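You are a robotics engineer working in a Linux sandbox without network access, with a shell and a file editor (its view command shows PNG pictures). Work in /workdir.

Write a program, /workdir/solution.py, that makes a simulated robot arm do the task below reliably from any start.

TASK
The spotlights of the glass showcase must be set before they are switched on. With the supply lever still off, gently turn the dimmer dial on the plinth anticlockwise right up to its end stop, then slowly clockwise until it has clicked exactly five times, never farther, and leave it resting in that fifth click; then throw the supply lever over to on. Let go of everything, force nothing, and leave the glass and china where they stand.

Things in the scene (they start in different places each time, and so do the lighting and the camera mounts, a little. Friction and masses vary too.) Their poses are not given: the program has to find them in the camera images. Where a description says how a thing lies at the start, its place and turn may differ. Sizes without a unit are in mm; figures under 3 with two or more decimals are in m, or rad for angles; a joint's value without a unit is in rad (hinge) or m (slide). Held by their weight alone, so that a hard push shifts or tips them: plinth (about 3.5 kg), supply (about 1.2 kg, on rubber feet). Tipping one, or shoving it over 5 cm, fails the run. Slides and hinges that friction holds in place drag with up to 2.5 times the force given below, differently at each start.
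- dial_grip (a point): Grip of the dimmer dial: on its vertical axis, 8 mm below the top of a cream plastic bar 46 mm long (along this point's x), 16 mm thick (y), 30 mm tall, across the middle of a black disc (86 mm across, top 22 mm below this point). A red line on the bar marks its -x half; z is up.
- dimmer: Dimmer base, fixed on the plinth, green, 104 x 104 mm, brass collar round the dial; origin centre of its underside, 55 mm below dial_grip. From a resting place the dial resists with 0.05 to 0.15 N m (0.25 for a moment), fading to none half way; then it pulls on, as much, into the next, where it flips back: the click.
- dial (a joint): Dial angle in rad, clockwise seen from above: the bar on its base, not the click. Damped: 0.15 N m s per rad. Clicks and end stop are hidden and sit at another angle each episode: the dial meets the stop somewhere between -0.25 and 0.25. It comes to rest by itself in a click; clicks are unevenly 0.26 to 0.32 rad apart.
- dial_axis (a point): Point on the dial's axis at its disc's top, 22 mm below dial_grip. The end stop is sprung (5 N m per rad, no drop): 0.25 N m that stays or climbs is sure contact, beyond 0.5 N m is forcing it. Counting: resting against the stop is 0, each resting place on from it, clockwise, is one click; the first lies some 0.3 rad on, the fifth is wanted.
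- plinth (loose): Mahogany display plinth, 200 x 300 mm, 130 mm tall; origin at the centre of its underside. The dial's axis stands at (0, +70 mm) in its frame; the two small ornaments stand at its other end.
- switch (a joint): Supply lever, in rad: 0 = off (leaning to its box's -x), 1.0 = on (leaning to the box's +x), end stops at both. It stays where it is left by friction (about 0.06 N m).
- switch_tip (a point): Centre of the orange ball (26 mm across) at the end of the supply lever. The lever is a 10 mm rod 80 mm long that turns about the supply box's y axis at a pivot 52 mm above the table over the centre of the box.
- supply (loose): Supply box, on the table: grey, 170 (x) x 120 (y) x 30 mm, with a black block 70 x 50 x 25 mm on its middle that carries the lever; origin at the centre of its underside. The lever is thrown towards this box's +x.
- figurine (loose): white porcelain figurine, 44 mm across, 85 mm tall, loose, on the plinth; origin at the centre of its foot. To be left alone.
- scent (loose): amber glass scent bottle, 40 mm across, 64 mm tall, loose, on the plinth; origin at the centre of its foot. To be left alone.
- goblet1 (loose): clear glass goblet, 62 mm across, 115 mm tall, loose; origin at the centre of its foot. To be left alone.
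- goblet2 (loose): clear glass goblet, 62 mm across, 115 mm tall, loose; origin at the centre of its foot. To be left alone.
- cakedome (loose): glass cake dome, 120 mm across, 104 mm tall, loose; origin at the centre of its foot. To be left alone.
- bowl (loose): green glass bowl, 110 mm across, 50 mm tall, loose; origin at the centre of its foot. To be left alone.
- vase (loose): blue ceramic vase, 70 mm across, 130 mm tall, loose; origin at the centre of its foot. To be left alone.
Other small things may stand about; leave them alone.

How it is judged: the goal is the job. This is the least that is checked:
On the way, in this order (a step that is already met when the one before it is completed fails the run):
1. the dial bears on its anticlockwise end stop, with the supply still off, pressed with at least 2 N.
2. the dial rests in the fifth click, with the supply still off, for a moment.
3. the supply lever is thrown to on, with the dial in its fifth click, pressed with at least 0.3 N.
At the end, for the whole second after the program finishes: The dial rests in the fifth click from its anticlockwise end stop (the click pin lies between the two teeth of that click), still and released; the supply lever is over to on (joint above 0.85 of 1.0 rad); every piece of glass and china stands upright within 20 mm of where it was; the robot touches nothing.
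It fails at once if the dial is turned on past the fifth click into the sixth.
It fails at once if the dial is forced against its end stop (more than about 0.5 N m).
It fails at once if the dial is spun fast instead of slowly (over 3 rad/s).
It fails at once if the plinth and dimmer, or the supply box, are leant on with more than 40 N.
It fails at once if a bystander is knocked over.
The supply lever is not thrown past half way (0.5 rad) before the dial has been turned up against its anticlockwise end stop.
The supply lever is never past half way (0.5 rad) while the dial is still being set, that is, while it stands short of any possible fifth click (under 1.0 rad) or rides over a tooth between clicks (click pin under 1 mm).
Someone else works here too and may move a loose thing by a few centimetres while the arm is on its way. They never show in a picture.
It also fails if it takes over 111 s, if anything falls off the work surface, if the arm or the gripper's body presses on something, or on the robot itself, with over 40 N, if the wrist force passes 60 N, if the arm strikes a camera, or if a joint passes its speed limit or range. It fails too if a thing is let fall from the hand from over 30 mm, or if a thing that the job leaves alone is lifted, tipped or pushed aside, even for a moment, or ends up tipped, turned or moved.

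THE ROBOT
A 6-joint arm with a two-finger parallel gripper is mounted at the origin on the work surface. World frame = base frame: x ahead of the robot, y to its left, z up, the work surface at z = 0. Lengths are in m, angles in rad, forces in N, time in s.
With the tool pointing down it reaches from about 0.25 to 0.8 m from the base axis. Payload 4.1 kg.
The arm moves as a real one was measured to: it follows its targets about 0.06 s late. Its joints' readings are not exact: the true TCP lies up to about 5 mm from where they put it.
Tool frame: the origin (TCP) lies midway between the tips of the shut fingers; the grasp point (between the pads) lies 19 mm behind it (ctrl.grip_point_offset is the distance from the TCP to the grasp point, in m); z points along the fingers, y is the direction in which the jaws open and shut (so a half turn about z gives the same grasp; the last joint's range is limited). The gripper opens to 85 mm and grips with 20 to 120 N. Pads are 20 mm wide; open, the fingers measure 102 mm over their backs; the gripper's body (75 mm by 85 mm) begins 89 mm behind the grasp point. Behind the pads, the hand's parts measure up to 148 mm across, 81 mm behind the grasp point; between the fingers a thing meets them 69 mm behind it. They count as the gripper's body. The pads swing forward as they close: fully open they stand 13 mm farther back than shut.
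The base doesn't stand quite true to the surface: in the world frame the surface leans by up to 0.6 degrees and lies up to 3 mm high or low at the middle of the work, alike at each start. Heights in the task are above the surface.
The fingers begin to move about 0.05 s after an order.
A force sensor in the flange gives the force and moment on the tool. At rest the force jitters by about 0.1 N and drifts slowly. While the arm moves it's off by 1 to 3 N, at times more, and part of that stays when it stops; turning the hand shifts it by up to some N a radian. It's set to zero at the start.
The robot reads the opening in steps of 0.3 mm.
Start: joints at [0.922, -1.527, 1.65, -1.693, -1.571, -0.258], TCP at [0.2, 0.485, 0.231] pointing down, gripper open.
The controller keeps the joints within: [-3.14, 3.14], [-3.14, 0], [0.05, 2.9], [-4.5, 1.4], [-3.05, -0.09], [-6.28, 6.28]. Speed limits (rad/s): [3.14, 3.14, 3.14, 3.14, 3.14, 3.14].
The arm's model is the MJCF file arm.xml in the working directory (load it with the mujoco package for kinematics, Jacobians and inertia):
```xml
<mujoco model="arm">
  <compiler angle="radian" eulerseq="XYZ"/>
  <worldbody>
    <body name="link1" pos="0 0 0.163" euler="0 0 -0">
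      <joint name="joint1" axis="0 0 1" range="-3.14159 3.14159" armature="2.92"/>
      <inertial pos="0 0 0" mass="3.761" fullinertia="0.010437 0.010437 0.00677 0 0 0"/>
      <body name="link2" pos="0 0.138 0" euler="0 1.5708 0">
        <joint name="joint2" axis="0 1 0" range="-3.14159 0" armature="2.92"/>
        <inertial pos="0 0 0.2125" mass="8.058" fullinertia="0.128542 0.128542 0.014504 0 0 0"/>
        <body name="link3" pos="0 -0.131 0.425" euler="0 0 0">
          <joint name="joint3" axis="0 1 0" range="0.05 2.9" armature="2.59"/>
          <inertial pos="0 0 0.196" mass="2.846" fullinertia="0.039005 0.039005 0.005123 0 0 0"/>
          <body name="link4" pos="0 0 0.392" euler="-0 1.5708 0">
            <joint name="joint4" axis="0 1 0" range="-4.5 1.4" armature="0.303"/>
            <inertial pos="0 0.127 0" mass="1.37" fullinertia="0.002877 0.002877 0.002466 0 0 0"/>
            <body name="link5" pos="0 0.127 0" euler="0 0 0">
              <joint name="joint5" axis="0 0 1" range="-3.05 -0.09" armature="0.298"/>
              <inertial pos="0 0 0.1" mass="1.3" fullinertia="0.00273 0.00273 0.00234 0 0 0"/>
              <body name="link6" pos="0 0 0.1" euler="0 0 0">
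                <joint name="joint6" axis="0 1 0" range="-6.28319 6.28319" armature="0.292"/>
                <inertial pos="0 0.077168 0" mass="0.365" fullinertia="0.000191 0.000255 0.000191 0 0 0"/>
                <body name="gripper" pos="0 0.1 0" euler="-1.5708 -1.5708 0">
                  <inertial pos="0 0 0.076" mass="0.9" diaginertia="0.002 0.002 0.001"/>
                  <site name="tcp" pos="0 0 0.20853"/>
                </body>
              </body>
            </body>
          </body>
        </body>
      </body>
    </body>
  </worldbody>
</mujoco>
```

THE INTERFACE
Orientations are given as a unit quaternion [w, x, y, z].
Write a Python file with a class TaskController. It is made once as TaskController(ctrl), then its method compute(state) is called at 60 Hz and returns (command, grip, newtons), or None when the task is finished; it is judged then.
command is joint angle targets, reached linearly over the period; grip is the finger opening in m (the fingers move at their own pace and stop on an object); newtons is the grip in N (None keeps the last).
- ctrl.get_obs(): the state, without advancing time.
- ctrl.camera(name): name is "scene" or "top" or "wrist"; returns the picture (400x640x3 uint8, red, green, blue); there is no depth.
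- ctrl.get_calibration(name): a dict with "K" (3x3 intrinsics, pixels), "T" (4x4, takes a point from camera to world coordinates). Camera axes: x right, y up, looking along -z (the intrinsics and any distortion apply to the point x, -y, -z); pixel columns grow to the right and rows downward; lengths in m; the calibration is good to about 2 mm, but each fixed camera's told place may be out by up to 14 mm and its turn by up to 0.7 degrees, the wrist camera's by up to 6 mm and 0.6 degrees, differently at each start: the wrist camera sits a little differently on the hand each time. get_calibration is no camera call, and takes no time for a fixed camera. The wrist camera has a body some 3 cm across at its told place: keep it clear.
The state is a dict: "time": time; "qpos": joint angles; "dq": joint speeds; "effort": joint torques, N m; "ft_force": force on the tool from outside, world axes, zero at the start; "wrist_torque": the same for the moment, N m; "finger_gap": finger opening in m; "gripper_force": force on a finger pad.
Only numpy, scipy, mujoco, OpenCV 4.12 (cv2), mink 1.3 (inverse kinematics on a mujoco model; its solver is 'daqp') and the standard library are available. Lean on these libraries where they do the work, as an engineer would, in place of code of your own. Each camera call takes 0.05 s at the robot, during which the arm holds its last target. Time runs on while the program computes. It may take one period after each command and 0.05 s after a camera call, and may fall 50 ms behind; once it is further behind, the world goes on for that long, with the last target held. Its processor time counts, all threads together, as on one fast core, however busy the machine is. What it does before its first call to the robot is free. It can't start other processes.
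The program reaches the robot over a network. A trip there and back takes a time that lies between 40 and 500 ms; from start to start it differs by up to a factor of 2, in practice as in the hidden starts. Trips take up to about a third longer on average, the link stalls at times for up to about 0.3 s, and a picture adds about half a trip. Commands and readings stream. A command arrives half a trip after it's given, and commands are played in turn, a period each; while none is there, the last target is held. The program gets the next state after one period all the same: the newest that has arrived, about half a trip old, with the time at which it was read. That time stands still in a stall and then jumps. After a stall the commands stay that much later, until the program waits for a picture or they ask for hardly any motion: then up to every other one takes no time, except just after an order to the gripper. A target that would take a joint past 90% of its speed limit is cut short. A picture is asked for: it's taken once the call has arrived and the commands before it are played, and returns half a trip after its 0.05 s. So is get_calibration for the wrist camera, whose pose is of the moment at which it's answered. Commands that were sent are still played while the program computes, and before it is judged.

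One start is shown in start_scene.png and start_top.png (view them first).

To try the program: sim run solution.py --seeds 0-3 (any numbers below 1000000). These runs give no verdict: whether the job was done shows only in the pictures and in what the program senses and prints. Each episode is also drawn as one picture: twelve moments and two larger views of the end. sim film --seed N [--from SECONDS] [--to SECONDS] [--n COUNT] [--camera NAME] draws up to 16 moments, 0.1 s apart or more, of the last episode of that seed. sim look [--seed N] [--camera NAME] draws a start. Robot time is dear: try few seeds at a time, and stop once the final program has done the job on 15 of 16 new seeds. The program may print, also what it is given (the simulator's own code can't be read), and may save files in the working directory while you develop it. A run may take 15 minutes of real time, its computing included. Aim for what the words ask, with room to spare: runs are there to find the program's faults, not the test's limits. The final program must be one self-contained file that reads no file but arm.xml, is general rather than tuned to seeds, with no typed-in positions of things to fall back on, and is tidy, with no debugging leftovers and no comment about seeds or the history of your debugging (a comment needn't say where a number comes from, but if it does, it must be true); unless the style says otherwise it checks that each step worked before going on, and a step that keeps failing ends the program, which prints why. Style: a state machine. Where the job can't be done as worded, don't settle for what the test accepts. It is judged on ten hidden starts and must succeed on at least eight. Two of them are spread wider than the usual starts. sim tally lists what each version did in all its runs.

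View /workdir/start_scene.png

View /workdir/start_top.png

```bash
cd /workdir; ls -la; cat arm.xml; sim --help; nproc; python -V
```

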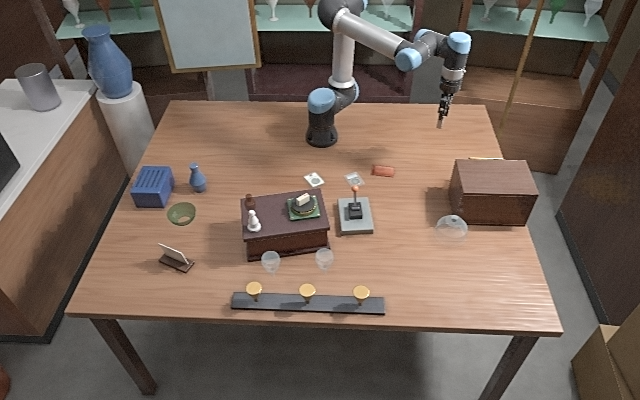

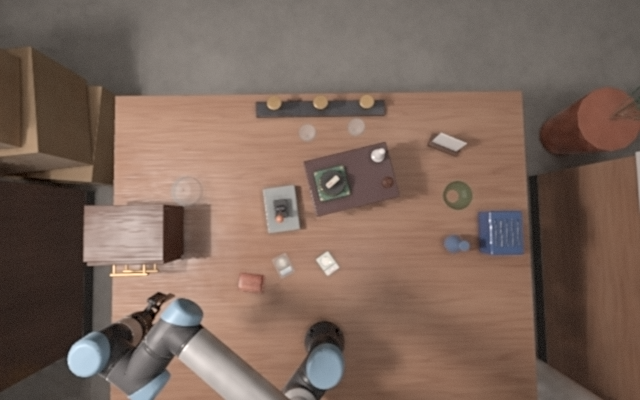

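```text
total 696
drwxr-xr-x  3 agent agent   4096 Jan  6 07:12 .
drwxr-xr-x 23 root  root    4096 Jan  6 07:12 ..
-rw-r--r--  1 agent agent   1909 Jan  1  1970 arm.xml
drwxr-xr-x  2 agent agent   4096 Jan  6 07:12 pics
-rw-r--r--  1 agent agent 376396 Jan  1  1970 start_scene.png
-rw-r--r--  1 agent agent 315970 Jan  1  1970 start_top.png
<mujoco model="arm">
  <compiler angle="radian" eulerseq="XYZ"/>
  <worldbody>
    <body name="link1" pos="0 0 0.163" euler="0 0 -0">
      <joint name="joint1" axis="0 0 1" range="-3.14159 3.14159" armature="2.92"/>
      <inertial pos="0 0 0" mass="3.761" fullinertia="0.010437 0.010437 0.00677 0 0 0"/>
      <body name="link2" pos="0 0.138 0" euler="0 1.5708 0">
        <joint name="joint2" axis="0 1 0" range="-3.14159 0" armature="2.92"/>
        <inertial pos="0 0 0.2125" mass="8.058" fullinertia="0.128542 0.128542 0.014504 0 0 0"/>
        <body name="link3" pos="0 -0.131 0.425" euler="0 0 0">
          <joint name="joint3" axis="0 1 0" range="0.05 2.9" armature="2.59"/>
          <inertial pos="0 0 0.196" mass="2.846" fullinertia="0.039005 0.039005 0.005123 0 0 0"/>
          <body name="link4" pos="0 0 0.392" euler="-0 1.5708 0">
            <joint name="joint4" axis="0 1 0" range="-4.5 1.4" armature="0.303"/>
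            <inertial pos="0 0.127 0" mass="1.37" fullinertia="0.002877 0.002877 0.002466 0 0 0"/>
            <body name="link5" pos="0 0.127 0" euler="0 0 0">
              <joint name="joint5" axis="0 0 1" range="-3.05 -0.09" armature="0.298"/>
              <inertial pos="0 0 0.1" mass="1.3" fullinertia="0.00273 0.00273 0.00234 0 0 0"/>
              <body name="link6" pos="0 0 0.1" euler="0 0 0">
                <joint name="joint6" axis="0 1 0" range="-6.28319 6.28319" armature="0.292"/>
                <inertial pos="0 0.077168 0" mass="0.365" fullinertia="0.000191 0.000255 0.000191 0 0 0"/>
                <body name="gripper" pos="0 0.1 0" euler="-1.5708 -1.5708 0">
                  <inertial pos="0 0 0.076" mass="0.9" diaginertia="0.002 0.002 0.001"/>
                  <site name="tcp" pos="0 0 0.20853"/>
                </body>
              </body>
            </body>
          </body>
        </body>
      </body>
    </body>
  </worldbody>
</mujoco>usage: sim [-h] {run,look,film,tally} ...

positional arguments:
  {run,look,film,tally}

options:
  -h, --help            show this help message and exit
4
Python 3.13.15
```

```bash
cd /workdir; sim run --help; sim look --help; sim film --help; for s in 1 2 3 4 5 6; do sim look --seed $s --camera top; done; sim look --seed 1 --camera wrist; ls pics
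```

```text
usage: sim run [-h] [--seeds SEEDS] [--film] program

positional arguments:
  program

options:
  -h, --help     show this help message and exit
  --seeds SEEDS
  --film
usage: sim look [-h] [--seed SEED] [--camera CAMERA]

options:
  -h, --help       show this help message and exit
  --seed SEED
  --camera CAMERA
usage: sim film [-h] [--seed SEED] [--from START] [--to STOP] [--n N]
                [--camera CAMERA]

options:
  -h, --help       show this help message and exit
  --seed SEED
  --from START
  --to STOP
  --n N
  --camera CAMERA
picture: /workdir/pics/look_1.png
picture: /workdir/pics/look_2.png
picture: /workdir/pics/look_3.png
picture: /workdir/pics/look_4.png
picture: /workdir/pics/look_5.png
picture: /workdir/pics/look_6.png
picture: /workdir/pics/look_7.png
look_1.png
look_2.png
look_3.png
look_4.png
look_5.png
look_6.png
look_7.png
```

```bash
cd /workdir; python -c "
import cv2,numpy as np
I=[cv2.imread(f'pics/look_{i}.png') for i in range(1,8)]
print([i.shape for i in I])
cv2.imwrite('m.png',np.vstack([np.hstack(I[0:2]),np.hstack(I[2:4]),np.hstack(I[4:6])]))"
```

View /workdir/m.png

View /workdir/pics/look_7.png

```text
[(400, 640, 3), (400, 640, 3), (400, 640, 3), (400, 640, 3), (400, 640, 3), (400, 640, 3), (400, 640, 3)]
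```

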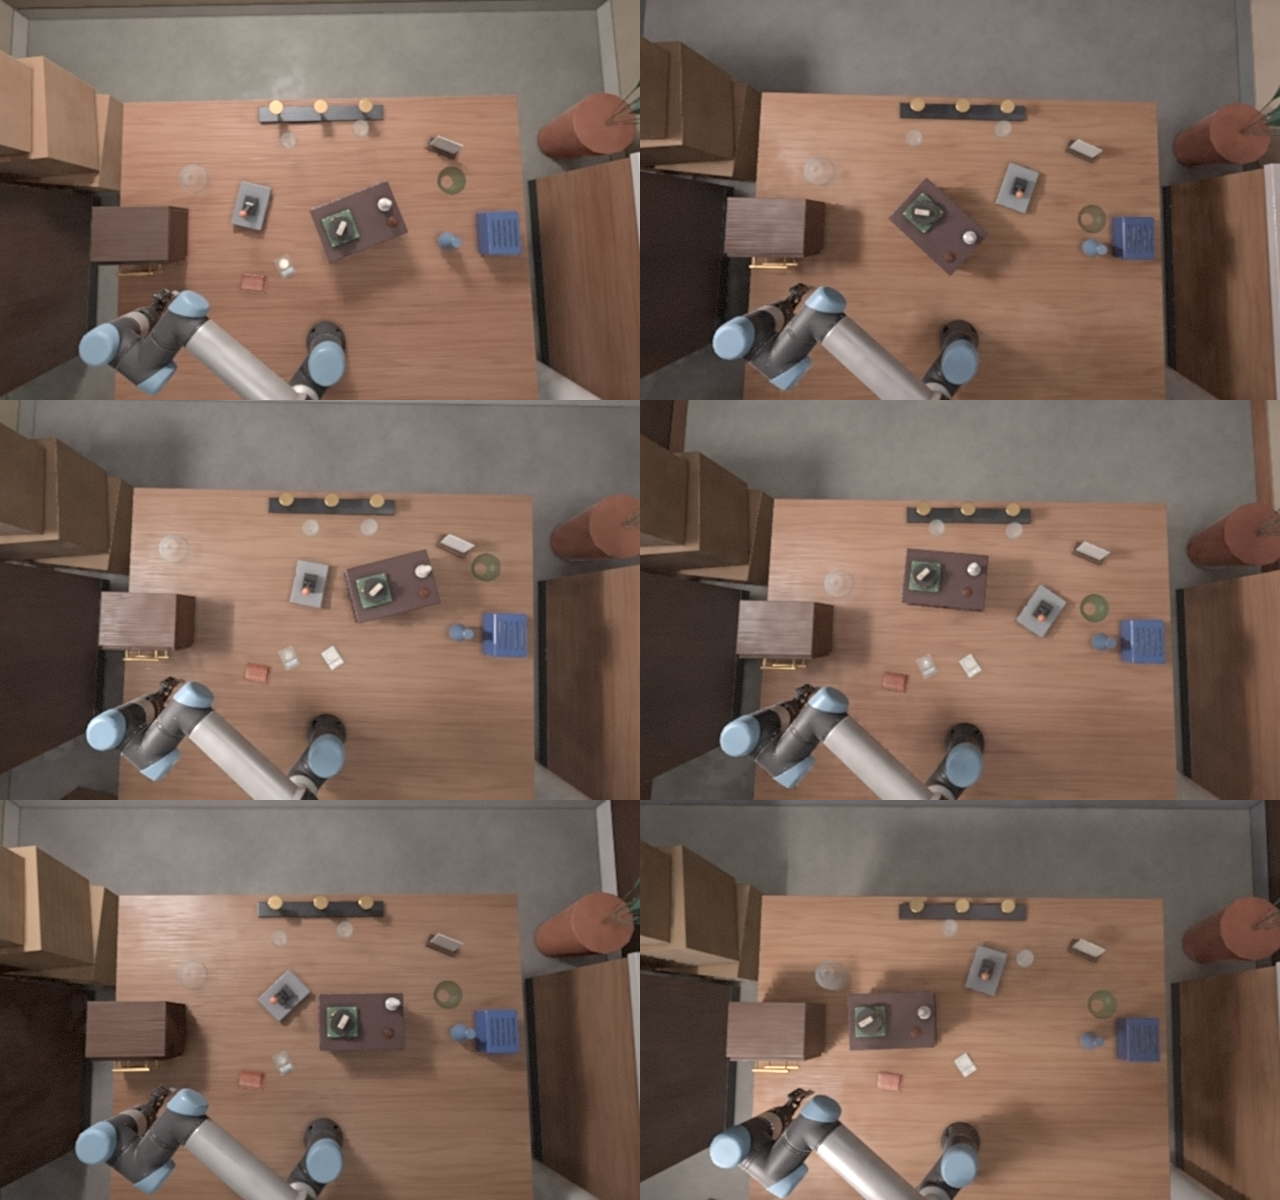

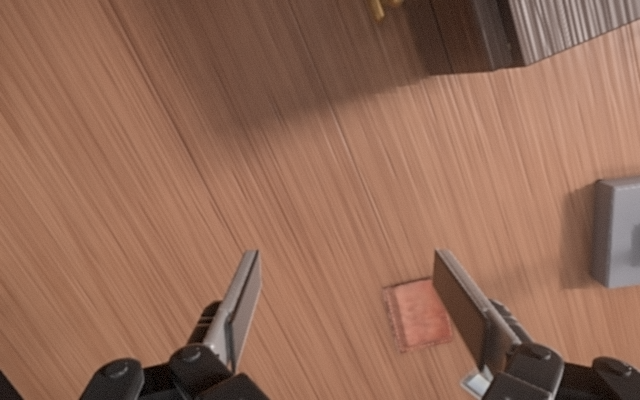

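```bash
cd /workdir; mkdir -p d; cat > p0.py <<'E'
import numpy as np, pickle, time, os, glob
class TaskController:
    def __init__(s,c):
        s.c=c; o=c.get_obs(); print(o, c.grip_point_offset, [a for a in dir(c) if a[0]!='_'])
        D={'o':o}
        for n in ['scene','top','wrist']:
            D[n]=(c.camera(n),c.get_calibration(n)); print(n,D[n][1],c.get_obs()['time'])
        pickle.dump(D,open(f'd/start{len(glob.glob("d/start*"))}.pk','wb'))
    def compute(s,st): return None
E
sim run p0.py --seeds 1
```

```text
seed 1: ran (2.15 s)
  peaks (forces smoothed over 0.04 s; joint_speed as a share of its limit): {'wrist_N': 0.03, 'joint_speed': 0.0}
  printed:
    {'time': 0.0, 'qpos': array([ 0.9219  , -1.527096,  1.649604, -1.693212, -1.5708  , -0.258096]), 'dq': array([-1.82357060e-04,  5.94144540e-05, -7.71674885e-04,  6.72952968e-05,
            1.75627909e-03,  1.53679117e-03]), 'effort': array([-2.40488815e-01, -2.46948550e+01, -2.29641344e+01, -2.52233518e+00,
            1.23894776e-04,  8.60009000e-03]), 'ft_force': array([0., 0., 0.]), 'wrist_torque': array([0.00758929, 0.00505924, 0.00285973]), 'gripper_force': 0.0, 'finger_gap': 0.085273} 0.0188 ['IKError', 'camera', 'get_calibration', 'get_obs', 'grip_point_offset']
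    scene {'K': array([[463.48659745,   0.        , 316.92093861],
           [  0.        , 463.48659745, 197.47896928],
           [  0.        ,   0.        ,   1.        ]]), 'T': array([[-0.05464169, -0.70725206,  0.70484665,  1.71274442],
           [ 0.99846764, -0.04489149,  0.03235932,  0.08472196],
           [ 0.00875542,  0.70553474,  0.70862125,  1.30366938],
           [ 0.        ,  0.        ,  0.        ,  1.        ]])} 0.175
    top {'K': array([[327.28109122,   0.        , 319.94455251],
           [  0.        , 327.28109122, 199.31592824],
           [  0.        ,   0.        ,   1.        ]]), 'T': array([[-0.01991702,  0.99721419, -0.07188303,  0.44030349],
           [-0.99978856, -0.02023293, -0.00366932,  0.02413685],
           [-0.0051135 ,  0.07179475,  0.99740632,  1.28546868],
           [ 0.        ,  0.        ,  0.        ,  1.        ]])} 0.4167
    wrist {'K': array([[386.84584019,   0.        , 321.28558183],
           [  0.        , 386.84584019, 196.50373108],
           [  0.        ,   0.        ,   1.        ]]), 'T': array([[ 9.24858750e-01,  3.64940935e-01,  1.07025259e-01,
             2.16373182e-01],
           [-3.80310778e-01,  8.87433877e-01,  2.60431999e-01,
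             5.70413030e-01],
           [ 6.44569474e-05, -2.81565672e-01,  9.59541957e-01,
             4.18935157e-01],
           [ 0.00000000e+00,  0.00000000e+00,  0.00000000e+00,
             1.00000000e+00]])} 0.7833
1 run
```

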